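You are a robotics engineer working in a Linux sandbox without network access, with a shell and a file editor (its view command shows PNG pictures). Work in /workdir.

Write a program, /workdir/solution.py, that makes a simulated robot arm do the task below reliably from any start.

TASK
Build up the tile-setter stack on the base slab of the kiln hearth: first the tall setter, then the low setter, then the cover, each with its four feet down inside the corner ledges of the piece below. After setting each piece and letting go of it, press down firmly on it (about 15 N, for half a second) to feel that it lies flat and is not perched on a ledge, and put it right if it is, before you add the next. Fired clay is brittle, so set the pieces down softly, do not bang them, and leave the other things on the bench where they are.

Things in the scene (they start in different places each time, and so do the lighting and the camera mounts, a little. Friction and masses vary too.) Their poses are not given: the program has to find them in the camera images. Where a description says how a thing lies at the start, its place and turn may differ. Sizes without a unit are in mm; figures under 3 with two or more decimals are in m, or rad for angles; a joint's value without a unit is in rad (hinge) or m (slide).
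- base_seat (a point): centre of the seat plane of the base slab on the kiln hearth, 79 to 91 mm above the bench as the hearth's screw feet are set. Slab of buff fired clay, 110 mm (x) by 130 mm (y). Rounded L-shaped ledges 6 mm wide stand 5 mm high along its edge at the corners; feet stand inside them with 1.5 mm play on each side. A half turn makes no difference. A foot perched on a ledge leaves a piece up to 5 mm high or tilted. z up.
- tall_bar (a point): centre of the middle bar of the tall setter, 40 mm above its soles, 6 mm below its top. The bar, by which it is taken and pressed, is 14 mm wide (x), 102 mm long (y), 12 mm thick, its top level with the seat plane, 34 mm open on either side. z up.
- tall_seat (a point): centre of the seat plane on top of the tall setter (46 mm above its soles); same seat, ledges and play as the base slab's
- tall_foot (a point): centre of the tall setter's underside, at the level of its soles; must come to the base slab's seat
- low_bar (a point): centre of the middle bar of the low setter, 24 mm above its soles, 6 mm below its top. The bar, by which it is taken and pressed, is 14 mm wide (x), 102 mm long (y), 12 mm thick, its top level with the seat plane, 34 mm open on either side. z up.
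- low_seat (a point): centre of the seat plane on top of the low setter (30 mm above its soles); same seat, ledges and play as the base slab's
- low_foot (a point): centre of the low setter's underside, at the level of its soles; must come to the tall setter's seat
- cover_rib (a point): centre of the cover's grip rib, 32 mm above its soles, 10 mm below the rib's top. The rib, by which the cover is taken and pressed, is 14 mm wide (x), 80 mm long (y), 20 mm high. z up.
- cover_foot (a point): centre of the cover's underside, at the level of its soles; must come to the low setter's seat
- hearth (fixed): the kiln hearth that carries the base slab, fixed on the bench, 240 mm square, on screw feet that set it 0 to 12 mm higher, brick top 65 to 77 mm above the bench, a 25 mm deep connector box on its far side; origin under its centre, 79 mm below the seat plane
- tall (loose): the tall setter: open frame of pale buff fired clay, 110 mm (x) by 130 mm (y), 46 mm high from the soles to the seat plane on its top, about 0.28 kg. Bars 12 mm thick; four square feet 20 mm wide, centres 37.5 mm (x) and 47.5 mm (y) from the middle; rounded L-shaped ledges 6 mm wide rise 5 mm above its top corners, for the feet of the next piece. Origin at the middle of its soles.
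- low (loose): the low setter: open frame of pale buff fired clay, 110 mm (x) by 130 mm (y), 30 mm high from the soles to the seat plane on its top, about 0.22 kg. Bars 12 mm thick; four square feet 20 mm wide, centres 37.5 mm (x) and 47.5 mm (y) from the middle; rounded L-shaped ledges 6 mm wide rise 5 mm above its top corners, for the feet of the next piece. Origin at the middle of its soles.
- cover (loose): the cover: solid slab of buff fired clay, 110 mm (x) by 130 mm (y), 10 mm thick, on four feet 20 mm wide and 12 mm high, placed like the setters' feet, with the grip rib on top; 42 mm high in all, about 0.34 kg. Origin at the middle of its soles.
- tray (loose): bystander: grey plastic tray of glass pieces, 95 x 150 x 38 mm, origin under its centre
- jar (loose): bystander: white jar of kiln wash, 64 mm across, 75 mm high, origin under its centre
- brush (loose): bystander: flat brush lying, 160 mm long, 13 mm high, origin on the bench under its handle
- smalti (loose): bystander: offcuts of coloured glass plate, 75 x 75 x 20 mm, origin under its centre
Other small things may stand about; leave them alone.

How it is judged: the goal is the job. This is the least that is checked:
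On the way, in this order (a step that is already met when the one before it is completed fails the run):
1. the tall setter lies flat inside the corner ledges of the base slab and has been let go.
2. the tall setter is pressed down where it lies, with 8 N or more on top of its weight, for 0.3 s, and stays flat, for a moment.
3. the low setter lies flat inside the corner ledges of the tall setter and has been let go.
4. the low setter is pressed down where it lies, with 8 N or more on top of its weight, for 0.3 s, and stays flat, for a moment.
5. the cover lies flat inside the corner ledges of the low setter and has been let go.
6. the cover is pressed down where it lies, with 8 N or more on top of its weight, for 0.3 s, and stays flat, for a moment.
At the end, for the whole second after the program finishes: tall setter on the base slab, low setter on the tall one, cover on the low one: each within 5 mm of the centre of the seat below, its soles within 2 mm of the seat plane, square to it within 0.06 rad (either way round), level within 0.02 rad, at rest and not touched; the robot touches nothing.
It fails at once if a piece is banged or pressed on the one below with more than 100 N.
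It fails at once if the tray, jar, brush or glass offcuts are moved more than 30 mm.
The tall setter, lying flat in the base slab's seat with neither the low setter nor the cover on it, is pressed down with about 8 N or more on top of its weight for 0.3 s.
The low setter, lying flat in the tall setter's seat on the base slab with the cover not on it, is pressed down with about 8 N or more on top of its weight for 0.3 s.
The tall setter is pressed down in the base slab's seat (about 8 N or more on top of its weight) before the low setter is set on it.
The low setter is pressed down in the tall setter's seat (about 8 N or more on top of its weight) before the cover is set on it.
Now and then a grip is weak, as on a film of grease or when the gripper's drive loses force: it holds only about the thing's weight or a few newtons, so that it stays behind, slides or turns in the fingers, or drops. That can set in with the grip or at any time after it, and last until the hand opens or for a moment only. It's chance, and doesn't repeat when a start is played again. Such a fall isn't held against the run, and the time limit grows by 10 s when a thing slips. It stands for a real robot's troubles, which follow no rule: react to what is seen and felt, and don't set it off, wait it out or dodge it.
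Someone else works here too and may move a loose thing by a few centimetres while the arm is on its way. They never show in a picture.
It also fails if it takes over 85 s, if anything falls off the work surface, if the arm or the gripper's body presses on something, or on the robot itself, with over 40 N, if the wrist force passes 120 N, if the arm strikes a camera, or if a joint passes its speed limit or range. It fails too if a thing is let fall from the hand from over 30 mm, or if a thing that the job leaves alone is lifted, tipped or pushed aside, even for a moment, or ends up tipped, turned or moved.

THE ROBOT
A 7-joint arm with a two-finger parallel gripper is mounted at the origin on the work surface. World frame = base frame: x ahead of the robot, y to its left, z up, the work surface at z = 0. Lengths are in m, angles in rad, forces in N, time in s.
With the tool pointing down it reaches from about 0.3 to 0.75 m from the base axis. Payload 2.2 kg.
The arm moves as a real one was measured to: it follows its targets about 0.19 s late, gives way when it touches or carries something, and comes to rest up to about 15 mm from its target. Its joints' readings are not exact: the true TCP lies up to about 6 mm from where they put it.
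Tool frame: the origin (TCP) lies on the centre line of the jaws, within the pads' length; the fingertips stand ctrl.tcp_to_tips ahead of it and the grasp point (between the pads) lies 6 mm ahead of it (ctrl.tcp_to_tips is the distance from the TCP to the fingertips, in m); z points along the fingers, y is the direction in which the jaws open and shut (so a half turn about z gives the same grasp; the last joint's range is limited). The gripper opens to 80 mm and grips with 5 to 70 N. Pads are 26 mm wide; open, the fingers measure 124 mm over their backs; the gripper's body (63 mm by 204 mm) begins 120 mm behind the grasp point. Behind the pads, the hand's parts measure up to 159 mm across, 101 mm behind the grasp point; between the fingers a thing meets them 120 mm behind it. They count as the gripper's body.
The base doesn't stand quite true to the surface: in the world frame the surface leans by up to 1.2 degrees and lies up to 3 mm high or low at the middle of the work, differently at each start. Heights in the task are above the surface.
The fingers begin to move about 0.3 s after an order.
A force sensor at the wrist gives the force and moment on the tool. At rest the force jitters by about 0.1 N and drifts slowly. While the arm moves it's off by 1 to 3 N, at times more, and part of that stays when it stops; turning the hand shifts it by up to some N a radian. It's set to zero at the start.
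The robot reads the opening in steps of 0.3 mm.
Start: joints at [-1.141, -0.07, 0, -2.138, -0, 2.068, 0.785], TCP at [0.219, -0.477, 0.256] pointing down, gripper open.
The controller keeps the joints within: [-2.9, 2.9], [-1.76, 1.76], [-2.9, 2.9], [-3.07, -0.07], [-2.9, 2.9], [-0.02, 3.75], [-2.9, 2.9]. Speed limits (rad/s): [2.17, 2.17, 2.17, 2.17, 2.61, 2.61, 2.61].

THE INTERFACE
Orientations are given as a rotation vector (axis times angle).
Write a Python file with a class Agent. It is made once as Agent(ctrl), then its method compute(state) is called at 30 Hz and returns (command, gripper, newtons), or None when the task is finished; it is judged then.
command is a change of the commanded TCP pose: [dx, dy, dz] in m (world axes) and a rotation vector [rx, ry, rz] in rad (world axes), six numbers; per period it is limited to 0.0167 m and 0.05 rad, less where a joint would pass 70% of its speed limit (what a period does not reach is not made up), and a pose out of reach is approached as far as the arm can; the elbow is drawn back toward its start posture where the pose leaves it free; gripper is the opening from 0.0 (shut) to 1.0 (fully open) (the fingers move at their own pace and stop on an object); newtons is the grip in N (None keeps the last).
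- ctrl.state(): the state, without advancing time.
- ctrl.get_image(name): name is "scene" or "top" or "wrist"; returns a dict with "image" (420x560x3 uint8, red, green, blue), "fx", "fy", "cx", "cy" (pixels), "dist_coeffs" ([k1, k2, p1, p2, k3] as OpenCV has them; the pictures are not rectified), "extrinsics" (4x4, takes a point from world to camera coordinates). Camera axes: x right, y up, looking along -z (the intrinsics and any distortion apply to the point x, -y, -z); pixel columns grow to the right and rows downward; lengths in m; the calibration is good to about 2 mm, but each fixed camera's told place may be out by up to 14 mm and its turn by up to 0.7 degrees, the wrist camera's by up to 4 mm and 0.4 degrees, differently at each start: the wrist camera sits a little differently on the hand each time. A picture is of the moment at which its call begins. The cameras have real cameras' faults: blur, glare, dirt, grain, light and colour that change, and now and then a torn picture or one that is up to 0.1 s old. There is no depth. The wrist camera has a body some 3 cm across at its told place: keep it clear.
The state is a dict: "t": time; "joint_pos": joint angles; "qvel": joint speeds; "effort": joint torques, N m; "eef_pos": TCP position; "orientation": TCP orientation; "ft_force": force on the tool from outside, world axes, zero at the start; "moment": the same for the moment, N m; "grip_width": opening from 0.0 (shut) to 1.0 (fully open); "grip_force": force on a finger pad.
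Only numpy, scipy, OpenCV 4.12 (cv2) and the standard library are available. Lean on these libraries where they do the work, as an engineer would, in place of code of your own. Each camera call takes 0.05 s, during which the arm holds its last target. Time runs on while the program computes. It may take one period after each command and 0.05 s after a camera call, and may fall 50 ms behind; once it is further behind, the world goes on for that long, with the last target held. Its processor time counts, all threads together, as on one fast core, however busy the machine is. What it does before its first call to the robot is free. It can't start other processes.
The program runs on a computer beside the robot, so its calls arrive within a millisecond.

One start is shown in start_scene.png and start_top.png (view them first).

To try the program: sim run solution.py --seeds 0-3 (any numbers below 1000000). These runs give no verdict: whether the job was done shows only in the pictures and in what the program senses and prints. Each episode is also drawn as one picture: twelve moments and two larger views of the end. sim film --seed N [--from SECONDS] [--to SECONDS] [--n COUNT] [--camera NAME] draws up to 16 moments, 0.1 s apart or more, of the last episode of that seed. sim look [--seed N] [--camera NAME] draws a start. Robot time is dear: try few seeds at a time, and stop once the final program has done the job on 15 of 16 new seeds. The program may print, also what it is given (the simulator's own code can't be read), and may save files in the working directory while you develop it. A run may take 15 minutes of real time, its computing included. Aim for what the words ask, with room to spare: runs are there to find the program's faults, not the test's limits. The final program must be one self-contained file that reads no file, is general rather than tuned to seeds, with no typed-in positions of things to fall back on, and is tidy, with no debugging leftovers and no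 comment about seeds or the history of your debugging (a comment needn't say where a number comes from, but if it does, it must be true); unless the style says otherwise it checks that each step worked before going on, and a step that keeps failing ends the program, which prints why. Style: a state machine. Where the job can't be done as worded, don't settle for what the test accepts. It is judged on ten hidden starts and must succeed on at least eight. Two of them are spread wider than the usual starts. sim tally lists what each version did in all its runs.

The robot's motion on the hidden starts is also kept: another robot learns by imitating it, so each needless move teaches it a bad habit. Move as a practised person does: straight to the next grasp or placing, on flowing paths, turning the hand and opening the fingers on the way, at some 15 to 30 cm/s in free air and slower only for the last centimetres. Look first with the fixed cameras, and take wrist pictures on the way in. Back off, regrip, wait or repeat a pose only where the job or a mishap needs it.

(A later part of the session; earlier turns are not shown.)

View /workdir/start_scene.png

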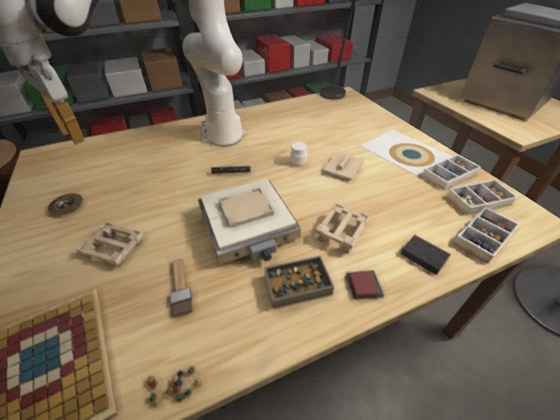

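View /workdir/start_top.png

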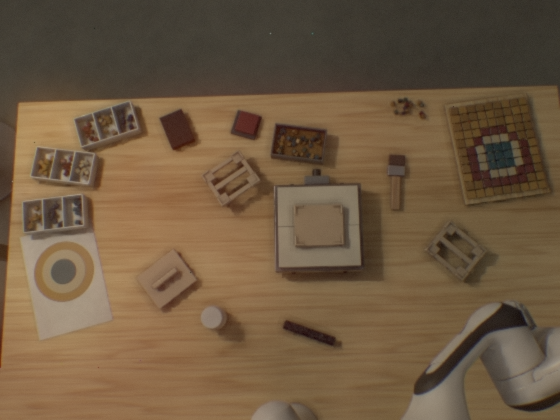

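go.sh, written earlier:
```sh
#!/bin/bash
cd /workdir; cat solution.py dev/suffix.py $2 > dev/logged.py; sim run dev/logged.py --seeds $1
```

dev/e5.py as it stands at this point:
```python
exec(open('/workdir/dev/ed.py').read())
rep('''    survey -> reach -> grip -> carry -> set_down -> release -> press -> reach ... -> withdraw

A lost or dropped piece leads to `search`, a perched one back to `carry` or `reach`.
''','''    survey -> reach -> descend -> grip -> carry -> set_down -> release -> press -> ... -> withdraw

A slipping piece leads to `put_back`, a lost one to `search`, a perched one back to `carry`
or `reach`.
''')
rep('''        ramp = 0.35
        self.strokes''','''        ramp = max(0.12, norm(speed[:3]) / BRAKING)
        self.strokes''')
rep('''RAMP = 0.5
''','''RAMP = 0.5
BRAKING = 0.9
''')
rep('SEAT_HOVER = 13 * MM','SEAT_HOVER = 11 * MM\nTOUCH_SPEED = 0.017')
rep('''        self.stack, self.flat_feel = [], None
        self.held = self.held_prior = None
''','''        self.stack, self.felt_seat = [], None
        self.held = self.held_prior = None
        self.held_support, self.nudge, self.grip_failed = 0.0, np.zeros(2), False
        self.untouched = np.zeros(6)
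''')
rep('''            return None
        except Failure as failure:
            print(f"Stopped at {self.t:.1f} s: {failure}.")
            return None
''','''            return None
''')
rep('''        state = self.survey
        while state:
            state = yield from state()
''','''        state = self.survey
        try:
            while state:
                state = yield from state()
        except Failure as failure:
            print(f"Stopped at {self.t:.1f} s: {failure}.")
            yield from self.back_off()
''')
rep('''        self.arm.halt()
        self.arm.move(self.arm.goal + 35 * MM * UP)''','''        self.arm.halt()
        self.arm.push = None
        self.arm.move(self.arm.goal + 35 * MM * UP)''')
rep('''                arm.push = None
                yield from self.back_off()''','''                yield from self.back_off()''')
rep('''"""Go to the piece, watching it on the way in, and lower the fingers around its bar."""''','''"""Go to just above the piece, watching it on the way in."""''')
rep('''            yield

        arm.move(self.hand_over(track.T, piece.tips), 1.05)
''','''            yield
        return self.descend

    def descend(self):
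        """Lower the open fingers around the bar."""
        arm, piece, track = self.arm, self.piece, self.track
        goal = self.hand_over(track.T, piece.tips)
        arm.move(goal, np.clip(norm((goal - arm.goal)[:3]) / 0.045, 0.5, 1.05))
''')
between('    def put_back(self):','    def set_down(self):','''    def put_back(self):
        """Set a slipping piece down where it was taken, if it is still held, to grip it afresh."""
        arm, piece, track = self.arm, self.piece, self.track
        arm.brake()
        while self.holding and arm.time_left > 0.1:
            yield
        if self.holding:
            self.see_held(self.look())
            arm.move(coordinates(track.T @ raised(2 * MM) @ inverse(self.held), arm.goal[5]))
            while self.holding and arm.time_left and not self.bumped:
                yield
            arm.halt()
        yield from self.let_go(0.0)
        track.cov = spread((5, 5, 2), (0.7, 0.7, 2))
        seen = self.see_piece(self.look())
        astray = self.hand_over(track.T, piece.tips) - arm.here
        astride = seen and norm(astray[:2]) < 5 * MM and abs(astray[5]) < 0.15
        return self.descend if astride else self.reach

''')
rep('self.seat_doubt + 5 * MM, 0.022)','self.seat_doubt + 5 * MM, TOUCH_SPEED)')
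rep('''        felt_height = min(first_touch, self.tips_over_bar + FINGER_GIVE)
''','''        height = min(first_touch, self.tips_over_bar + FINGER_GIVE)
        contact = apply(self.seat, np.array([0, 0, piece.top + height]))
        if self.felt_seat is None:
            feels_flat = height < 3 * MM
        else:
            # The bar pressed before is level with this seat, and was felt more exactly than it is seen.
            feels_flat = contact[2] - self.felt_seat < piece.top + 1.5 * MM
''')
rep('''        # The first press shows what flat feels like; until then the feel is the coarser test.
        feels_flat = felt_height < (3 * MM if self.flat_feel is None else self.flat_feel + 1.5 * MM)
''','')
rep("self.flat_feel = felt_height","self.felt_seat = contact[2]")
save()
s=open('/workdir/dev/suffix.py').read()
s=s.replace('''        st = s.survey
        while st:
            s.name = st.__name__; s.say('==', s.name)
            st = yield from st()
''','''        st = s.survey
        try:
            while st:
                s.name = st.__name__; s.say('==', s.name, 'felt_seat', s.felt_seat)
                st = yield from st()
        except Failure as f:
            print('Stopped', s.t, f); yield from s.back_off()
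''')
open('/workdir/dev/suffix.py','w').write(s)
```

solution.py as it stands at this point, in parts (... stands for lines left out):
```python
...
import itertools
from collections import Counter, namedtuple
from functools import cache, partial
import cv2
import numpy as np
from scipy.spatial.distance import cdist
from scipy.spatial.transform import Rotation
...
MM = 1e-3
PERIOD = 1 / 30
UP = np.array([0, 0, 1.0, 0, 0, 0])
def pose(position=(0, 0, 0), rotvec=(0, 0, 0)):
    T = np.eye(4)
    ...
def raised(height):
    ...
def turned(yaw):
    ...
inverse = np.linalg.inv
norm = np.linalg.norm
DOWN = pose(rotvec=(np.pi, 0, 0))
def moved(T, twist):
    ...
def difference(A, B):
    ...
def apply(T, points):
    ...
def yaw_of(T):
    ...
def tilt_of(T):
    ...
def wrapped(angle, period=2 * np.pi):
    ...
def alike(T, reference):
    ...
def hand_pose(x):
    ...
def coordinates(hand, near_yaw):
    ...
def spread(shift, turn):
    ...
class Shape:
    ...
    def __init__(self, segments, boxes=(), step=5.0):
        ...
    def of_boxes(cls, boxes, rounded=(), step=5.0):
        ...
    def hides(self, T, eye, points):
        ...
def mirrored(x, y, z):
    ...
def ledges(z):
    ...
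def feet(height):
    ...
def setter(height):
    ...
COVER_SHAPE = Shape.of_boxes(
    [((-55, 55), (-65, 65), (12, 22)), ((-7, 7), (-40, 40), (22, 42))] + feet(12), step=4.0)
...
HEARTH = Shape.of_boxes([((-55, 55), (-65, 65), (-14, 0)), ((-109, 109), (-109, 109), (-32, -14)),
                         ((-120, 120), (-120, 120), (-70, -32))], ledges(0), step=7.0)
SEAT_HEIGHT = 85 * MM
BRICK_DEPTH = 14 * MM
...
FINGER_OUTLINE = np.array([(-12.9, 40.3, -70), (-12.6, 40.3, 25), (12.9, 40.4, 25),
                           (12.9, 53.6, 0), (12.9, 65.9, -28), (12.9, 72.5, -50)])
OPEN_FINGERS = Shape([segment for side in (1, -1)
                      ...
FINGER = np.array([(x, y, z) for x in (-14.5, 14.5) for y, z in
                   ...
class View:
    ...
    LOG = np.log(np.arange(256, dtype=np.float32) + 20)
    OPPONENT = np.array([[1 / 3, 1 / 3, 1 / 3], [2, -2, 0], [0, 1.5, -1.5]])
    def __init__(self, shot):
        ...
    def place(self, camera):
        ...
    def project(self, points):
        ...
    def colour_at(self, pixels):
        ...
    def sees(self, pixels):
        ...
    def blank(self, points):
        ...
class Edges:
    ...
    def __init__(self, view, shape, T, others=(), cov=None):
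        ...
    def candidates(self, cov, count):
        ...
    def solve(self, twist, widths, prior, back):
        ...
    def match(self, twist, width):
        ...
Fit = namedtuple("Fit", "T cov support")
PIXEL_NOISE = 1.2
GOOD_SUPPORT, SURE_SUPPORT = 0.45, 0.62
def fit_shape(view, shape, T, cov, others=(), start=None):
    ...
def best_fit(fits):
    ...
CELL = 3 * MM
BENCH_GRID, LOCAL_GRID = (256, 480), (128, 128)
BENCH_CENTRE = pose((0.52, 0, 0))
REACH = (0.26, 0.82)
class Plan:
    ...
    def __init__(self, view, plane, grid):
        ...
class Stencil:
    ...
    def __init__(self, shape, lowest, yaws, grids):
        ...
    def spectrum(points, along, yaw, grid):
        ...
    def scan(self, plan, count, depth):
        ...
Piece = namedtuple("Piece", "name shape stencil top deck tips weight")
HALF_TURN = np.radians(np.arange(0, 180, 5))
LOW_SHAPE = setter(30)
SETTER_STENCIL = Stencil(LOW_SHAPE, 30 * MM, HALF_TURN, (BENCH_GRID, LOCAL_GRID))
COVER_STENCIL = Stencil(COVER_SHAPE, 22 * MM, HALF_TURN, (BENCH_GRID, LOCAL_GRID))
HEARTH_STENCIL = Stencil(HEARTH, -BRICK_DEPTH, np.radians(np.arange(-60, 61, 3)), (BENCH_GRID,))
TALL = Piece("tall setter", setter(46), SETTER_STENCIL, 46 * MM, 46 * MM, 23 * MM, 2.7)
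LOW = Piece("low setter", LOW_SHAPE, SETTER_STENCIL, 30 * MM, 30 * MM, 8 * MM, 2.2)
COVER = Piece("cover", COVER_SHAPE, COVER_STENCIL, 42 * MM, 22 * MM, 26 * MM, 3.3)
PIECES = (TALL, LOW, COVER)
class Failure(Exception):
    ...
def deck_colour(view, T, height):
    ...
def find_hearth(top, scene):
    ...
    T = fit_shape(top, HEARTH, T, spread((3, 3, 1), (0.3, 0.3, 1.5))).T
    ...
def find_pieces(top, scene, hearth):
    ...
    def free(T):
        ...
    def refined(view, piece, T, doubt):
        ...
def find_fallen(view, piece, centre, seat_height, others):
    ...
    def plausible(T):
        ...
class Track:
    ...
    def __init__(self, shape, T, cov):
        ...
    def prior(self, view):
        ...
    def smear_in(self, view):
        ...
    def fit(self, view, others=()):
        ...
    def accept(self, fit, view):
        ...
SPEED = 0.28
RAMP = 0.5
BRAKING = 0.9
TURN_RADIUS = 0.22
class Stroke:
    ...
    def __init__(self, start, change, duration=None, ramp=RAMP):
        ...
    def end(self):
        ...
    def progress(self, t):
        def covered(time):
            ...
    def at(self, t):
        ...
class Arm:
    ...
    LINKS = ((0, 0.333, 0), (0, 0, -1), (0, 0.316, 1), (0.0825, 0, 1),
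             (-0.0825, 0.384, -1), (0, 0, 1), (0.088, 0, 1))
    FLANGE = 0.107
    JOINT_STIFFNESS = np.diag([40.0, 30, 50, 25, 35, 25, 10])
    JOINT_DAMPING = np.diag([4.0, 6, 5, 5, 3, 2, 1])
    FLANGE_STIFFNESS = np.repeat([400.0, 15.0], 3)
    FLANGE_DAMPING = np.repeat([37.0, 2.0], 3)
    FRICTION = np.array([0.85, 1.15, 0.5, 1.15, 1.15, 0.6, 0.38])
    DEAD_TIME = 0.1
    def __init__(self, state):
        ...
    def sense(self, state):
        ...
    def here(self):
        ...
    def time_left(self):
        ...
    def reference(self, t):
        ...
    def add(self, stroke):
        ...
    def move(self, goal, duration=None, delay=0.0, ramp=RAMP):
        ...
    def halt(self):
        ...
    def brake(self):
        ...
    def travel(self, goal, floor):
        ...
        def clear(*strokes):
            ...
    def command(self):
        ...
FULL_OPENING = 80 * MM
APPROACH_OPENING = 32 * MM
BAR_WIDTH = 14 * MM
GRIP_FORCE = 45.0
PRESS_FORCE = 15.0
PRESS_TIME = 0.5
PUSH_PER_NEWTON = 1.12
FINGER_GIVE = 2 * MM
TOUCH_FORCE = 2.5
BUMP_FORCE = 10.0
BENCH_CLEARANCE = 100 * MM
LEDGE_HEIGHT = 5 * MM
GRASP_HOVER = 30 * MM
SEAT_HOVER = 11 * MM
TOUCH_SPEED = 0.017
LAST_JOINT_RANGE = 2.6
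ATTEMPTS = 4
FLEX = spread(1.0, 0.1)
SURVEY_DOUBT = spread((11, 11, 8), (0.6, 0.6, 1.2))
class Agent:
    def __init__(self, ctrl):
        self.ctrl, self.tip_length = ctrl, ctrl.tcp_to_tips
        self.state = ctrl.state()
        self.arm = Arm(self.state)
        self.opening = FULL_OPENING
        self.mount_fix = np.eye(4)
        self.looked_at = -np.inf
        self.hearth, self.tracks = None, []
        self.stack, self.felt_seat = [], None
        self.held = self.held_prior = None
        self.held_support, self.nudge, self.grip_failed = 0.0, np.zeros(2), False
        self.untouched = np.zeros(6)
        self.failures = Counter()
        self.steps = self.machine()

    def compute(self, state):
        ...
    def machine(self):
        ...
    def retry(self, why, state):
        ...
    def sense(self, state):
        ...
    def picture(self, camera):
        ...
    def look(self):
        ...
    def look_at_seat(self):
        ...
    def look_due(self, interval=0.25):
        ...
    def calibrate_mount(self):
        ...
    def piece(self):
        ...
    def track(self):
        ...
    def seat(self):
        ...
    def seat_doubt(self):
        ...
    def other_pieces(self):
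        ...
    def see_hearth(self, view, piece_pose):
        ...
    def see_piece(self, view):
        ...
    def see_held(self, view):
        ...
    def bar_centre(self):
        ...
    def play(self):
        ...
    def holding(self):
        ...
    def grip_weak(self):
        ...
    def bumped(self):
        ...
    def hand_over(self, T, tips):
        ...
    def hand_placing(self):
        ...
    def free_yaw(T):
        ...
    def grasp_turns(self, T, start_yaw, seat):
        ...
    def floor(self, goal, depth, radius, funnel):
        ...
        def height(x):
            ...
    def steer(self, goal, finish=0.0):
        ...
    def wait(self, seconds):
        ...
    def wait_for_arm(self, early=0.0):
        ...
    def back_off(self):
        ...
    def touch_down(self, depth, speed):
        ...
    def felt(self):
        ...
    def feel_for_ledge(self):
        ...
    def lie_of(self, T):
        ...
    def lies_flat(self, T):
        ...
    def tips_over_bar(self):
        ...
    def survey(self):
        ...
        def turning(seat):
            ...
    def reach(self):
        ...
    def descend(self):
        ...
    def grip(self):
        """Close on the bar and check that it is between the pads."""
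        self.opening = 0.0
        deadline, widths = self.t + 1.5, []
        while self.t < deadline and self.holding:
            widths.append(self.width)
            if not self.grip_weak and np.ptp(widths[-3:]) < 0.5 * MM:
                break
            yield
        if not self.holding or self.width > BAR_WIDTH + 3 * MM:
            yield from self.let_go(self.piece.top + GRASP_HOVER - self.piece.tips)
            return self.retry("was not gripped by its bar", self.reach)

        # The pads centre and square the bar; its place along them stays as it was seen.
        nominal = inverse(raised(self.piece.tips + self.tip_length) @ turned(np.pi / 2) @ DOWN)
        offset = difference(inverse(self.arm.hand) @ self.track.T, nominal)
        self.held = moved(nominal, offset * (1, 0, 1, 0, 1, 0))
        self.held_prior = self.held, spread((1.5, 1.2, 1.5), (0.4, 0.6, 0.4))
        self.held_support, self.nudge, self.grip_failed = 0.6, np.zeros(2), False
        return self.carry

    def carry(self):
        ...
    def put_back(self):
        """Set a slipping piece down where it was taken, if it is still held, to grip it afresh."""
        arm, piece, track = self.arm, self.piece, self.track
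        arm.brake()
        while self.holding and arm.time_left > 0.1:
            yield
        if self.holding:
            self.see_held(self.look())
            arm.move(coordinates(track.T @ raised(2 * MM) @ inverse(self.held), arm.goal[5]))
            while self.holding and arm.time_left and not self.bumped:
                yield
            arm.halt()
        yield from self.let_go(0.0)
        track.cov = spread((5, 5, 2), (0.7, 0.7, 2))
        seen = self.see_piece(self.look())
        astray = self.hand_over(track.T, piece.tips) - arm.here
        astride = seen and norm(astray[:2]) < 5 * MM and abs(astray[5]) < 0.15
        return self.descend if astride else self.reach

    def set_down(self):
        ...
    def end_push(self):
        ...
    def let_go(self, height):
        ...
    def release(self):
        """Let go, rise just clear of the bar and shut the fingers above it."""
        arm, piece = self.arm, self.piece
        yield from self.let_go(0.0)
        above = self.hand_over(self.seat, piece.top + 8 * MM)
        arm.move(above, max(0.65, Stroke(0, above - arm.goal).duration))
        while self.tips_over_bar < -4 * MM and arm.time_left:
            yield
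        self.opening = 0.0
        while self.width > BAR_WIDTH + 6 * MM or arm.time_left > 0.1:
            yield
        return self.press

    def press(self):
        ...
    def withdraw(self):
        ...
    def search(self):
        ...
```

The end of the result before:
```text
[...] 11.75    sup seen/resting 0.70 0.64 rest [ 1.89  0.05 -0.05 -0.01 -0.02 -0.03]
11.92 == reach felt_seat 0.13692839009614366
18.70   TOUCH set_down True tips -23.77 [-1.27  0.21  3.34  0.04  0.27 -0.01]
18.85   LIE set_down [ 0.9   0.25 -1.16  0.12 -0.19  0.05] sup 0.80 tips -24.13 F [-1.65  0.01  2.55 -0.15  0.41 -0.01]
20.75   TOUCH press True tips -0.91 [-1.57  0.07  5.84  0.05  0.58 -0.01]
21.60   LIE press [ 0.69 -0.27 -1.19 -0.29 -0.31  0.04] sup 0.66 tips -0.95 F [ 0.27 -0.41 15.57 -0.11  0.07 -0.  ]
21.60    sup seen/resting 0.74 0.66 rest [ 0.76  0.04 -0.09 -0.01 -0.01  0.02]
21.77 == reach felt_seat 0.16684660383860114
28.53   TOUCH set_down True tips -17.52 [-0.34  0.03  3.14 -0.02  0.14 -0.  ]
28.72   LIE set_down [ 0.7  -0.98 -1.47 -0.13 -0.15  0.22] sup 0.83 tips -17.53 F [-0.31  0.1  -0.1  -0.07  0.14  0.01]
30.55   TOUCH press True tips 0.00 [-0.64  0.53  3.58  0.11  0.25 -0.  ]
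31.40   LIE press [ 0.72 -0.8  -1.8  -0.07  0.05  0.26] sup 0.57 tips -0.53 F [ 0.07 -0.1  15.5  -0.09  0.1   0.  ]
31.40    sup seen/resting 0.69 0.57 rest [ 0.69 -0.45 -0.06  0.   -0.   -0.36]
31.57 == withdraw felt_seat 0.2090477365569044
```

```bash
cd /workdir/dev && cat > sl.py <<'EOF'
import pickle,sys,numpy as np
np.set_printoptions(precision=1,suppress=True,linewidth=200)
L=pickle.load(open('data/r_%s.pkl'%sys.argv[1],'rb'))['log']
a,b=map(float,sys.argv[2:4]); k=int(sys.argv[4]) if len(sys.argv)>4 else 1
for l in [l for l in L if a<=l['st']['t']<=b][::k]:
    s=l['st']; print('%.2f'%s['t'],l['name'].ljust(9),np.array(s['eef_pos'])*1e3,'w %.1f g %.1f'%(s['grip_width']*80,s['grip_force']),np.array(s['ft_force']))
EOF
python3 sl.py 21851 3.1 5.0; python3 sl.py 21851 24.2 25.8
```

```text
3.12 grip      [ 413.9 -416.8   54.2] w 25.8 g 0.0 [-0.2 -0.2 -0.2]
3.15 grip      [ 413.9 -416.9   54.3] w 22.9 g 0.0 [-0.2  0.1 -0.4]
3.18 grip      [ 413.9 -416.9   54.4] w 19.7 g 0.0 [ 0.   0.1 -0.5]
3.22 grip      [ 414.  -416.9   54.5] w 16.5 g 0.0 [ 0.1  0.2 -0.3]
3.25 grip      [ 414.1 -416.8   54.6] w 13.0 g 5.4 [ 0.3  0.4 -0.7]
3.28 grip      [ 414.1 -416.8   54.7] w 11.4 g 45.0 [ 0.5  0.8 -0.4]
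3.32 grip      [ 414.1 -416.9   54.7] w 11.4 g 45.0 [ 0.3  0.5 -0.4]
3.35 carry     [ 414.1 -416.9   54.7] w 11.4 g 45.0 [-0.   0.  -0.6]
3.38 carry     [ 414.1 -416.9   54.7] w 11.4 g 45.0 [-0.1 -0.1 -0.8]
3.42 carry     [ 414.1 -416.8   54.7] w 11.4 g 45.0 [-0.1  0.1 -0.8]
3.45 carry     [ 414.1 -416.9   54.7] w 11.4 g 45.0 [ 0.2 -0.  -1.3]
3.48 carry     [ 414.1 -416.9   54.7] w 11.4 g 45.0 [-0.  -0.1 -2.5]
3.52 carry     [ 414.1 -416.9   54.8] w 10.2 g 34.9 [-0.1 -0.2 -3.3]
3.55 put_back  [ 414.1 -416.9   55.1] w 11.1 g 22.5 [ 0.3 -0.1 -3.4]
3.58 put_back  [ 414.  -416.9   55.9] w 11.4 g 20.3 [ 0.6  0.3 -3.5]
3.62 put_back  [ 413.9 -416.9   57.4] w 11.4 g 19.8 [ 0.1  0.1 -3. ]
3.65 put_back  [ 413.7 -417.    59.6] w 11.4 g 19.6 [-0.1  0.8 -3. ]
3.68 put_back  [ 413.7 -417.2   62.3] w 11.4 g 19.6 [-0.6 -0.2 -2.3]
3.83 put_back  [ 414.5 -418.    70. ] w 10.8 g 19.6 [-0.3 -0.2 -2. ]
3.86 put_back  [ 414.7 -417.9   70.6] w 10.8 g 19.6 [-0.1 -0.7 -1.3]
3.89 put_back  [ 414.8 -417.8   70.9] w 10.8 g 19.6 [ 0.2 -0.7 -1.9]
3.92 put_back  [ 414.7 -417.5   71. ] w 10.5 g 19.6 [-0.  -0.3 -0.6]
3.96 put_back  [ 414.7 -417.3   70.9] w 10.5 g 19.6 [ 0.1 -0.3  0.3]
3.99 put_back  [ 414.7 -417.4   70.9] w 10.8 g 19.6 [0.7 0.2 0.2]
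4.03 put_back  [ 414.7 -417.4   70.9] w 10.8 g 19.6 [0.5 0.8 0.6]
4.06 put_back  [ 414.7 -417.5   70.8] w 10.8 g 19.6 [0.6 0.7 0.9]
4.09 put_back  [ 414.7 -417.5   70.8] w 10.8 g 19.6 [0.8 0.7 0.9]
4.12 put_back  [ 414.7 -417.6   70.8] w 10.8 g 19.6 [0.6 0.6 1.1]
4.16 put_back  [ 414.8 -417.6   70.7] w 10.8 g 19.6 [0.2 0.2 1.5]
4.19 put_back  [ 414.8 -417.7   70.5] w 10.8 g 19.6 [0.  0.8 1.6]
4.22 put_back  [ 414.9 -417.7   70.2] w 10.8 g 19.6 [0.3 0.2 1.8]
4.26 put_back  [ 414.9 -417.6   69.8] w 10.8 g 19.6 [ 0.6 -0.5  1.7]
4.29 put_back  [ 414.7 -417.5   69.4] w 11.1 g 19.6 [ 0.2 -0.   1.8]
4.33 put_back  [ 414.6 -417.4   69. ] w 11.1 g 19.6 [ 0.4 -0.1  1.8]
4.36 put_back  [ 414.6 -417.4   68.8] w 11.1 g 19.6 [0.6 0.  0.2]
4.39 put_back  [ 414.6 -417.4   68.8] w 11.1 g 19.6 [ 0.   0.3 -1. ]
4.42 put_back  [ 414.6 -417.4   68.9] w 11.1 g 19.6 [-0.1  0.3 -0.8]
4.46 put_back  [ 414.6 -417.3   68.8] w 11.1 g 19.6 [-0.2  0.5 -0.6]
4.49 put_back  [ 414.6 -417.3   68.8] w 11.1 g 19.6 [-0.1  0.2 -0.4]
4.53 put_back  [ 414.6 -417.3   68.8] w 11.1 g 19.6 [-0.2  0.4 -0.5]
4.56 put_back  [ 414.6 -417.3   68.8] w 11.1 g 19.6 [-0.1  0.2 -0.7]
4.59 put_back  [ 414.6 -417.3   68.9] w 12.4 g 7.4 [-0.2  0.3 -0.4]
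4.62 put_back  [ 414.6 -417.4   68.9] w 14.6 g 0.0 [-0.1  0.2 -0.3]
4.66 descend   [ 414.6 -417.4   69. ] w 17.2 g 0.0 [-0.3  0.2 -0.1]
4.74 descend   [ 414.5 -417.8   69.4] w 23.9 g 0.0 [ 0.1 -0.3 -0.2]
4.78 descend   [ 414.5 -417.9   69.6] w 25.1 g 0.0 [ 0.1 -0.2 -0.1]
4.81 descend   [ 414.5 -418.    69.7] w 25.4 g 0.0 [ 0.2 -0.3  0.5]
4.84 descend   [ 414.4 -417.9   69.6] w 25.8 g 0.0 [ 0.2 -0.3  0.2]
4.88 descend   [ 414.1 -417.7   69.2] w 25.8 g 0.0 [ 0.1 -0.   0.5]
4.91 descend   [ 413.7 -417.5   68.5] w 26.1 g 0.0 [0.5 0.5 0.7]
4.94 descend   [ 413.4 -417.3   67.6] w 26.1 g 0.0 [-0.4 -0.   0.4]
4.97 descend   [ 413.1 -417.1   66.4] w 26.1 g 0.0 [-0.3 -0.5  0.1]
24.21 grip      [639.3 179.1  50.6] w 25.8 g 0.0 [-0.2 -0.1 -0.5]
24.24 grip      [639.3 179.2  50.6] w 22.9 g 0.0 [-0.2  0.1 -0.4]
24.27 grip      [639.2 179.4  50.5] w 19.7 g 0.0 [ 0.1  0.3 -0.1]
24.31 grip      [639.1 179.5  50.4] w 16.5 g 0.0 [-0.2  0.2  0.1]
24.34 grip      [639.  179.8  50.4] w 13.0 g 7.5 [ 1.  -1.3  0.1]
24.38 grip      [639.  179.8  50.3] w 10.8 g 45.1 [-0.1 -0.   1.2]
24.41 grip      [639.  179.8  50.4] w 10.5 g 45.0 [ 0.2 -0.   0.7]
24.44 carry     [638.9 179.8  50.4] w 10.5 g 45.0 [0.4 0.1 0.7]
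24.48 carry     [638.9 179.8  50.4] w 10.5 g 45.0 [0.4 0.1 0.8]
24.51 carry     [638.9 179.8  50.4] w 10.5 g 45.0 [0.5 0.2 0.4]
24.54 carry     [638.9 179.8  50.4] w 11.1 g 34.6 [0.6 0.2 0.2]
24.57 put_back  [638.9 179.8  50.4] w 11.8 g 22.0 [ 0.5  0.  -0.9]
24.61 put_back  [639.  179.8  50.5] w 11.8 g 19.7 [ 0.2  0.2 -2.2]
24.64 put_back  [639.1 179.8  50.8] w 12.1 g 19.2 [-0.4 -0.3 -2.3]
24.68 put_back  [639.1 179.8  51.2] w 11.8 g 19.0 [-0.6 -0.3 -2. ]
24.71 put_back  [639.2 179.8  51.9] w 11.8 g 19.0 [-0.5  0.3 -1.7]
24.79 put_back  [639.6 179.8  53.1] w 11.8 g 19.0 [-0.6  0.3 -1.7]
24.82 put_back  [639.7 179.8  53.4] w 11.8 g 19.0 [-0.5  0.2 -2.1]
24.86 put_back  [639.7 179.8  53.6] w 11.8 g 19.0 [-0.3 -0.1 -2.1]
24.89 put_back  [639.8 179.8  53.9] w 11.8 g 19.0 [-0.4 -0.  -2. ]
24.93 put_back  [639.9 179.9  54.2] w 11.8 g 19.0 [-0.7 -0.1 -1.9]
24.96 put_back  [639.9 179.9  54.4] w 11.8 g 19.0 [-0.6  0.  -1.4]
24.99 put_back  [639.9 179.9  54.4] w 11.8 g 19.0 [-0.3 -0.  -0.5]
25.02 put_back  [639.9 179.9  54.3] w 11.8 g 19.0 [-0.4  0.  -0.5]
25.06 put_back  [639.9 179.9  54.3] w 11.8 g 19.0 [-0.2  0.1  0.1]
25.09 put_back  [639.9 179.9  54.3] w 11.8 g 19.0 [-0.4 -0.   0.4]
25.12 put_back  [639.9 179.9  54.3] w 11.8 g 19.0 [-0.6 -0.1  0.6]
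25.16 put_back  [639.9 179.9  54.3] w 11.8 g 19.0 [-0.5  0.1  0.7]
25.19 put_back  [639.9 179.9  54.2] w 11.8 g 19.0 [-0.4  0.1  1.3]
25.23 put_back  [639.8 179.9  54.2] w 11.8 g 19.0 [-0.5 -0.2  1.4]
25.26 put_back  [639.8 179.9  54.2] w 11.8 g 19.0 [-0.4  0.1  1.5]
25.29 put_back  [639.8 179.9  54.1] w 11.8 g 19.0 [-0.1  0.2  1.4]
25.32 put_back  [639.8 179.9  54.1] w 11.8 g 19.0 [-0.   0.1  1.4]
25.36 put_back  [639.8 179.9  54.2] w 11.8 g 19.0 [0.2 0.2 0.3]
25.39 put_back  [639.9 179.9  54.3] w 11.8 g 19.0 [ 0.2  0.2 -1.2]
25.43 put_back  [639.9 179.9  54.3] w 11.8 g 19.0 [ 0.   0.1 -0.6]
25.46 put_back  [639.8 179.9  54.3] w 11.8 g 19.0 [ 0.2  0.1 -0.6]
25.49 put_back  [639.8 179.9  54.3] w 11.8 g 19.0 [ 0.3  0.1 -0.7]
25.52 put_back  [639.8 179.9  54.3] w 11.8 g 19.0 [ 0.4  0.1 -0.7]
25.56 put_back  [639.8 179.9  54.3] w 11.8 g 19.0 [ 0.2 -0.  -0.7]
25.59 put_back  [639.8 179.9  54.3] w 13.0 g 7.0 [-0.  -0.  -0.5]
25.62 put_back  [639.8 179.9  54.3] w 14.9 g 0.0 [-0.5 -0.2 -0.2]
25.66 descend   [639.8 180.   54.3] w 17.8 g 0.0 [-0.3 -0.  -0.4]
25.74 descend   [639.7 180.1  54.3] w 24.2 g 0.0 [-0.4  0.1 -0.4]
25.77 descend   [639.7 180.1  54.3] w 25.1 g 0.0 [-0.3 -0.  -0.3]
```

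```bash
cd /workdir && cat > dev/e6.py <<'EOF'
exec(open('/workdir/dev/ed.py').read())
between('        while self.holding and arm.time_left > 0.1:','        yield from self.let_go(0.0)\n        track.cov','''        above = self.gripped_at + 15 * MM * UP
        if arm.goal[2] > above[2] + 5 * MM:
            arm.travel(above, self.floor(above, self.held[2, 3], 0.085, 5.0))
            while self.holding and arm.time_left > 0.25 and not self.bumped:
                yield
        arm.move(self.gripped_at, 0.7, ramp=0.25)
        while self.holding and arm.time_left and self.wrench[2] < 2 * TOUCH_FORCE:
            yield
        arm.halt()
''')
rep('''        self.held = self.held_prior = None
''','''        self.held = self.held_prior = self.gripped_at = None
''')
rep('''        self.held_support, self.nudge, self.grip_failed = 0.6, np.zeros(2), False
''','''        self.held_support, self.nudge, self.grip_failed = 0.6, np.zeros(2), False
        self.gripped_at = self.arm.here
''')
save()
EOF
python3 dev/e6.py
cat > dev/x_perch.py <<'EOF'

# hidden placing bias that sight does not show
_A2 = Agent
_BIAS = [np.array([3.4, 0, 0]) * MM, np.array([0, -3.4, 0]) * MM, np.array([-3.0, 3.0, 0]) * MM]
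class Agent(_A2):
    def hand_placing(s):
        x = super().hand_placing(); x[:3] += s.seat[:3, :3] @ _BIAS[len(s.stack)]; return x
    def lie_of(s, T):
        if s.name == 'set_down': T = pose(-s.seat[:3, :3] @ _BIAS[len(s.stack)]) @ T
        return super().lie_of(T)
    def feel_for_ledge(s):
        b = yield from super().feel_for_ledge(); s.say('  BORNE', b * 1e3, s.felt); print('borne', b * 1e3); return b
EOF
cat > dev/x_press.py <<'EOF'

# every piece is first left perched
_A2 = Agent
_BIAS = [np.array([4, 0, 0]) * MM, np.array([0, -4, 0]) * MM, np.array([-4.0, 0, 0]) * MM]
class Agent(_A2):
    done = set()
    def hand_placing(s):
        x = super().hand_placing()
        if len(s.stack) not in s.done: x[:3] += s.seat[:3, :3] @ _BIAS[len(s.stack)]
        return x
    def lie_of(s, T):
        r = super().lie_of(T)
        if s.name == 'set_down' and len(s.stack) not in s.done:
            s.done.add(len(s.stack)); return 0, 0, 0, 0
        return r
EOF
dev/go.sh 11 dev/x_perch.py; dev/go.sh 12 dev/x_press.py
```

```text
seed 11: ran (35.14 s, 0.23 s of it while the program computed)
  peaks (forces smoothed over 0.04 s; joint_speed as a share of its limit): {'wrist_N': 15.66, 'joint_speed': 0.57}
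  printed:
    borne [52.68 21.95]
    9.3 s: the tall setter did not go into its seat; trying again.
    13.8 s: the tall setter is pressed and lies flat.
    23.6 s: the low setter is pressed and lies flat.
    33.1 s: the cover is pressed and lies flat.
    log 80296
seed 11 drawn, picture: /workdir/pics/film_37_11.png
1 run
seed 12: ran (51.75 s, 0.87 s of it while the program computed)
  peaks (forces smoothed over 0.04 s; joint_speed as a share of its limit): {'wrist_N': 16.44, 'joint_speed': 0.5}
  printed:
    9.5 s: the tall setter does not lie flat; trying again.
    16.3 s: the tall setter is pressed and lies flat.
    25.6 s: the low setter does not lie flat; trying again.
    29.1 s: the low setter slipped from the fingers; trying again.
    33.0 s: the low setter is pressed and lies flat.
    42.9 s: the cover does not lie flat; trying again.
    49.7 s: the cover is pressed and lies flat.
    log 34428
seed 12 drawn, picture: /workdir/pics/film_38_12.png
1 run
```

```bash
cd /workdir/dev; for k in 80296 34428; do echo; echo $k; grep -E "LIE|TOUCH|BORNE|sup seen|==" data/r_$k.txt | cut -c1-170; done; awk '$1>25 && $1<31' data/r_34428.txt | cut -c1-190; python3 sl.py 34428 27 29.5 2
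```

View /workdir/pics/film_38_12.png

```text

80296
0.00 == survey felt_seat None
0.41 == reach felt_seat None
3.86 == descend felt_seat None
4.81 == grip felt_seat None
5.44 == carry felt_seat None
7.96 == set_down felt_seat None
8.59   TOUCH set_down True tips -18.65 [-1.77  0.17  2.71  0.02  0.28  0.02]
8.74   LIE set_down [ 1.06  0.38  5.23  0.17 -0.08  0.05] sup 0.80 tips -18.55 F [ 0.18  0.5  -0.99 -0.06 -0.11 -0.01]
9.31   BORNE [52.68 21.95] [-0.2   0.7   3.69  0.15 -0.16  0.  ]
9.31 == carry felt_seat None
9.79 == set_down felt_seat None
10.69   TOUCH set_down True tips -23.35 [-0.67  0.22  2.98  0.07  0.13 -0.01]
10.84   LIE set_down [-1.96 -0.24  0.51  0.1   0.09  0.04] sup 0.77 tips -23.32 F [-0.53  0.29  0.05  0.01  0.31 -0.01]
10.84 == release felt_seat None
12.14 == press felt_seat None
12.74   TOUCH press True tips -0.94 [-1.59  0.38  6.04  0.04  0.47  0.  ]
13.59   LIE press [ 1.81  0.28 -0.38  0.54 -0.13 -0.15] sup 0.66 tips -2.03 F [-0.13  0.39 15.87 -0.18  0.04 -0.  ]
13.59    sup seen/resting 0.69 0.66 rest [ 1.73  0.18 -0.03  0.   -0.   -0.23]
13.76 == reach felt_seat 0.13192231734858062
15.47 == descend felt_seat 0.13192231734858062
16.43 == grip felt_seat 0.13192231734858062
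17.06 == carry felt_seat 0.13192231734858062
19.39 == set_down felt_seat 0.13192231734858062
20.46   TOUCH set_down True tips -24.60 [-4.9   2.13 14.41  0.78  1.4   0.  ]
20.64   LIE set_down [ 0.7   1.44 -0.83  0.15 -0.16  0.16] sup 0.79 tips -24.12 F [-0.31  0.33  1.77  0.03  0.16  0.02]
20.64 == release felt_seat 0.13192231734858062
21.94 == press felt_seat 0.13192231734858062
22.57   TOUCH press True tips -1.94 [-1.63 -0.24  6.21 -0.01  0.54  0.01]
23.43   LIE press [ 1.53 -1.82 -1.2   0.62 -0.6  -0.06] sup 0.64 tips -2.86 F [ 0.42  0.06 15.66 -0.17 -0.05 -0.01]
23.43    sup seen/resting 0.67 0.64 rest [ 1.5  -2.   -0.13  0.   -0.01  0.07]
23.59 == reach felt_seat 0.1619913496326849
25.23 == descend felt_seat 0.1619913496326849
26.18 == grip felt_seat 0.1619913496326849
26.81 == carry felt_seat 0.1619913496326849
29.07 == set_down felt_seat 0.1619913496326849
30.07   TOUCH set_down True tips -16.58 [-0.74  0.29  2.93  0.26  0.14 -0.  ]
30.23   LIE set_down [ 1.07 -0.9   0.24 -0.11 -0.   -0.12] sup 0.78 tips -16.73 F [-0.69  0.11  0.4   0.07  0.32 -0.01]
30.23 == release felt_seat 0.1619913496326849
31.49 == press felt_seat 0.1619913496326849
32.06   TOUCH press True tips 0.03 [-1.19  0.37  3.95  0.03  0.27 -0.01]
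32.91   LIE press [-1.73  1.96  0.68 -0.28  0.2  -0.11] sup 0.66 tips -0.49 F [ 0.05  0.22 15.22 -0.13  0.04  0.  ]
32.91    sup seen/resting 0.70 0.66 rest [-1.68  2.03  0.1  -0.    0.01 -0.07]
33.08 == withdraw felt_seat 0.2041915267352872

34428
0.00 == survey felt_seat None
0.42 == reach felt_seat None
1.42 == descend felt_seat None
2.40 == grip felt_seat None
3.03 == carry felt_seat None
6.07 == set_down felt_seat None
6.57   TOUCH set_down True tips -17.04 [-1.44  0.07  2.91 -0.02  0.16 -0.02]
6.72   LIE set_down [ 5.12  0.94  7.42  0.08 -0.3  -0.2 ] sup 0.76 tips -17.19 F [-0.57 -0.02  0.63 -0.24  0.08 -0.02]
6.72 == release felt_seat None
7.98 == press felt_seat None
8.45   TOUCH press True tips 3.00 [-1.87  0.68  7.07  0.05  0.63 -0.01]
9.30   LIE press [ 4.53 -0.23  0.53 -0.29  0.04 -0.03] sup 0.55 tips 1.02 F [-0.1   0.48 16.54 -0.11  0.07 -0.01]
9.30    sup seen/resting 0.54 0.55 rest [ 4.4  -0.03  0.01 -0.    0.01  0.  ]
9.47 == reach felt_seat None
10.03 == descend felt_seat None
11.00 == grip felt_seat None
11.63 == carry felt_seat None
12.37 == set_down felt_seat None
13.27   TOUCH set_down True tips -23.34 [-1.94 -0.07  3.41  0.08  0.42 -0.01]
13.42   LIE set_down [-0.1  -0.75  0.51 -0.12 -0.08 -0.07] sup 0.75 tips -23.23 F [-2.24  0.34  1.24 -0.08  0.49 -0.02]
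13.42 == release felt_seat None
14.72 == press felt_seat None
15.32   TOUCH press True tips -0.80 [-1.72  0.05  7.45 -0.    0.69  0.  ]
16.17   LIE press [ 0.17 -0.74 -0.2   0.02 -0.35 -0.12] sup 0.68 tips -1.57 F [-0.19  0.42 15.87 -0.18  0.05 -0.  ]
16.17    sup seen/resting 0.69 0.68 rest [-0.02 -0.75 -0.04 -0.   -0.01 -0.09]
16.33 == reach felt_seat 0.1305875150705092
17.97 == descend felt_seat 0.1305875150705092
18.95 == grip felt_seat 0.1305875150705092
19.58 == carry felt_seat 0.1305875150705092
21.85 == set_down felt_seat 0.1305875150705092
22.62   TOUCH set_down True tips -18.19 [-0.85 -0.17  2.54 -0.13  0.26 -0.01]
22.80   LIE set_down [ 0.29 -4.51  4.1  -0.13 -0.21 -0.06] sup 0.78 tips -18.50 F [-1.12 -0.07  1.57 -0.32  0.2  -0.  ]
22.80 == release felt_seat 0.1305875150705092
24.10 == press felt_seat 0.1305875150705092
24.60   TOUCH press True tips 2.13 [-1.9  -0.31  6.37 -0.11  0.67 -0.  ]
25.45   LIE press [ 0.25 -3.49  1.7   0.5  -0.37 -0.23] sup 0.59 tips 1.59 F [ 0.4   0.22 15.52 -0.22 -0.03 -0.  ]
25.45    sup seen/resting 0.64 0.59 rest [ 0.   -3.76  0.04  0.01  0.    0.  ]
25.62 == reach felt_seat 0.1305875150705092
26.18 == descend felt_seat 0.1305875150705092
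27.15 == grip felt_seat 0.1305875150705092
27.78 == carry felt_seat 0.1305875150705092
28.50 == set_down felt_seat 0.1305875150705092
29.12   TOUCH set_down True tips -0.57 [ 1.84  0.09  3.54 -0.14 -0.56 -0.04]
29.12 == search felt_seat 0.1305875150705092
30.63   LIE search [-0.35 -1.4  -0.    0.1  -1.31  0.04] sup 0.79 tips 84.08 F [-0.15  0.2  -0.23 -0.17  0.02 -0.  ]
30.63 == release felt_seat 0.1305875150705092
31.40 == press felt_seat 0.1305875150705092
32.00   TOUCH press True tips -0.44 [-0.99  0.01  4.01  0.01  0.33  0.  ]
32.88   LIE press [-0.57 -1.89  0.16 -0.4  -0.1   0.26] sup 0.65 tips -2.03 F [ 0.14  0.13 14.84 -0.12 -0.01  0.  ]
32.88    sup seen/resting 0.66 0.65 rest [-0.61 -1.7  -0.02 -0.   -0.    0.26]
33.05 == reach felt_seat 0.1604232204118624
34.87 == descend felt_seat 0.1604232204118624
35.83 == grip felt_seat 0.1604232204118624
36.47 == carry felt_seat 0.1604232204118624
38.97 == set_down felt_seat 0.1604232204118624
39.90   TOUCH set_down True tips -14.48 [0.09 0.2  2.66 0.   0.12 0.01]
40.05   LIE set_down [-3.04 -0.08  2.76  0.05 -0.07  0.15] sup 0.78 tips -15.01 F [ 0.48  0.1   0.94 -0.06 -0.03  0.03]
40.05 == release felt_seat 0.1604232204118624
41.35 == press felt_seat 0.1604232204118624
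41.88   TOUCH press True tips 1.56 [-0.97  0.08  3.95 -0.01  0.34  0.  ]
42.77   LIE press [-3.05 -0.74  2.47 -0.03  1.26  0.68] sup 0.61 tips -0.07 F [ 0.65  0.11 14.97 -0.14 -0.21  0.  ]
42.77    sup seen/resting 0.73 0.61 rest [-2.37 -0.85 -0.01  0.   -0.01  0.6 ]
42.93 == reach felt_seat 0.1604232204118624
43.50 == descend felt_seat 0.1604232204118624
44.47 == grip felt_seat 0.1604232204118624
45.10 == carry felt_seat 0.1604232204118624
45.58 == set_down felt_seat 0.1604232204118624
46.62   TOUCH set_down True tips -18.27 [-2.21  0.02  5.27 -0.05  0.59  0.  ]
46.77   LIE set_down [ 0.28 -0.36 -0.72 -0.02 -0.06 -0.08] sup 0.78 tips -18.28 F [-0.28  0.25 -0.77 -0.13  0.06  0.  ]
46.77 == release felt_seat 0.1604232204118624
48.03 == press felt_seat 0.1604232204118624
48.63   TOUCH press True tips -0.53 [-1.18  0.48  4.45  0.07  0.4  -0.  ]
49.52   LIE press [ 0.74 -0.42  0.47  0.21 -0.83 -0.31] sup 0.68 tips -2.07 F [ 0.24  0.49 15.24 -0.13 -0.02 -0.  ]
49.52    sup seen/resting 0.75 0.68 rest [ 0.55  0.42  0.04  0.01  0.01 -0.45]
49.68 == withdraw felt_seat 0.20236767283334253
25.45   hearth True 0.78 [-0.53 -0.09 -0.32 -0.01  0.02  0.  ] v [ 1.3  -0.87  1.51] tilt [0.39 0.62]
25.45   LIE press [ 0.25 -3.49  1.7   0.5  -0.37 -0.23] sup 0.59 tips 1.59 F [ 0.4   0.22 15.52 -0.22 -0.03 -0.  ]
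25.45    sup seen/resting 0.64 0.59 rest [ 0.   -3.76  0.04  0.01  0.    0.  ]
25.62 == reach felt_seat 0.1305875150705092
25.73   piece True 0.67 [ 0.57 -0.39  1.05 -0.81 -0.4   0.09] v [1.24 0.19 7.44] z 133.3 tilt [-0.47  0.99]
26.02   piece True 0.58 [-0.37  0.04 -0.88  0.17  0.07 -0.09] v [ 25.61 -15.71 124.88] z 132.4 tilt [-0.4   0.82]
26.18 == descend felt_seat 0.1305875150705092
26.23   piece True 0.62 [ 0.39 -1.08  2.29 -1.12 -0.17  0.05] v [-23.51  15.22  26.41] z 134.7 tilt [-0.57  1.94]
26.45   piece True 0.65 [-0.04 -0.2  -0.22 -0.29 -0.02  0.02] v [-11.5  -16.2  -19.77] z 134.5 tilt [-0.59  2.22]
26.67   piece True 0.64 [ 0.08 -0.02  0.04 -0.11 -0.05  0.01] v [  3.32  16.8  -58.09] z 134.5 tilt [-0.64  2.33]
26.88   piece True 0.64 [ 0.07  0.28 -0.07 -0.2   0.02  0.06] v [  7.62 -17.68 -95.17] z 134.5 tilt [-0.62  2.53]
27.15 == grip felt_seat 0.1305875150705092
27.78 == carry felt_seat 0.1305875150705092
28.27   held True [0.36 0.51 0.57 0.65 0.44 0.36] [-5.3   0.07 11.28 -0.06 -4.58 -0.53] free [-5.3   0.07 11.28 -0.06 -4.58 -0.53] g 6
28.27   hearth True 0.78 [ 0.6  -0.01  0.24  0.03  0.01  0.01] v [  1.55 -10.9   17.73] tilt [0.39 0.58]
28.50   held True [0.66 0.46 0.6  0.66 0.6  0.45] [-5.32  0.15 11.74 -0.08 -4.39 -0.61] free [-5.34  0.23 12.19 -0.1  -4.21 -0.68] g 6
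28.50   hearth True 0.79 [ 0.03  0.    0.    0.    0.03 -0.01] v [ 0.26 12.01 -0.28] tilt [0.42 0.58]
28.50 == set_down felt_seat 0.1305875150705092
29.12   TOUCH set_down True tips -0.57 [ 1.84  0.09  3.54 -0.14 -0.56 -0.04]
29.12 == search felt_seat 0.1305875150705092
30.63   hearth True 0.79 [-0.21 -0.45  0.08 -0.01  0.02 -0.01] v [-5.58  0.5   0.79] tilt [0.44 0.59]
30.63   LIE search [-0.35 -1.4  -0.    0.1  -1.31  0.04] sup 0.79 tips 84.08 F [-0.15  0.2  -0.23 -0.17  0.02 -0.  ]
30.63 == release felt_seat 0.1305875150705092
27.02 descend   [524.6 -14.4 176.5] w 32.1 g 0.0 [ 0.6 -0.1  0.2]
27.08 descend   [524.9 -14.  172.3] w 32.1 g 0.0 [ 0.1  0.4 -0.1]
27.15 grip      [525.3 -13.7 169.2] w 32.1 g 0.0 [0.1 0.2 0.2]
27.22 grip      [525.6 -13.6 167.4] w 32.1 g 0.0 [-0.4  0.4  0.1]
27.28 grip      [525.9 -13.7 166.7] w 32.1 g 0.0 [ 0.1 -0.1 -0.2]
27.35 grip      [526.  -13.7 166.7] w 32.1 g 0.0 [0.  0.3 0.1]
27.42 grip      [526.  -13.7 166.7] w 32.1 g 0.0 [0.  0.1 0.4]
27.48 grip      [526.  -13.7 166.7] w 30.8 g 0.0 [0.1 0.2 0.4]
27.55 grip      [526.  -13.7 166.7] w 25.8 g 0.0 [-0.   0.2  0.3]
27.62 grip      [526.  -13.7 166.7] w 19.7 g 0.0 [-0.2  0.1 -0.1]
27.68 grip      [526.  -13.7 166.7] w 13.0 g 5.4 [0.3 0.2 0.4]
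27.75 grip      [526.  -13.7 166.7] w 11.4 g 45.0 [-0.3  0.2  0. ]
27.82 carry     [526.  -13.7 166.7] w 11.4 g 45.0 [-0.3  0.   0.1]
27.88 carry     [526.  -13.7 166.7] w 10.2 g 45.7 [-0.3  0.1 -0.1]
27.95 carry     [526.1 -13.7 167.1] w 12.7 g 7.0 [-1.2  0.1 -1.1]
28.02 carry     [526.2 -13.5 168.9] w 13.0 g 5.6 [-1.1  0.1 -1.2]
28.08 carry     [526.4 -12.5 172.7] w 13.0 g 5.5 [-1.2  0.7 -0.9]
28.15 carry     [526.8 -11.5 177. ] w 13.0 g 5.5 [-1.   0.8 -0.1]
28.22 carry     [527.4 -11.6 179.6] w 12.7 g 5.5 [-1.2  0.4  0.4]
28.38 carry     [527.3 -11.9 179.8] w 12.7 g 5.5 [-1.2 -0.3  0.4]
28.45 set_down  [527.3 -11.4 179.8] w 12.7 g 5.5 [-0.8 -0.3  0.6]
28.62 set_down  [527.4  -8.7 179.8] w 12.7 g 5.5 [-0.3 -0.1  0.1]
28.69 set_down  [527.6  -8.  180.4] w 12.7 g 5.5 [-1.1  1.3 -1.2]
28.76 set_down  [527.8  -6.5 182.4] w 12.4 g 5.5 [-0.5  1.1  0.1]
28.82 set_down  [527.6  -8.6 184.9] w 11.4 g 5.5 [-2.2  0.1  0.3]
28.89 set_down  [527.9 -11.4 186.2] w 10.8 g 5.5 [-3.5 -0.2  1.5]
28.96 set_down  [527.5 -11.2 185.8] w 11.1 g 5.5 [-1.1 -0.2  0.3]
29.02 set_down  [527.3 -10.  185.6] w 11.1 g 5.5 [-0.7  0.   0.5]
29.09 set_down  [527.1  -8.7 185.1] w 9.2 g 5.2 [-0.1  0.6  0.6]
29.16 search    [529.3  -8.6 185.5] w 2.2 g 2.0 [ 0.3 -0.8  3. ]
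29.23 search    [529.8  -8.7 185.5] w 0.6 g 1.8 [-0.8 -0.2  4.2]
29.29 search    [529.6  -8.6 185.1] w 0.3 g 2.8 [ 0.2 -0.4  5.4]
29.36 search    [529.6  -8.3 185.9] w 0.3 g 1.0 [ 0.  -0.6  2.4]
29.43 search    [528.9  -7.9 187.7] w 0.3 g 0.0 [-0.3  0.  -0.7]
29.49 search    [528.3  -7.5 192.1] w 3.8 g 0.0 [-0.7 -0.3 -1.5]
```

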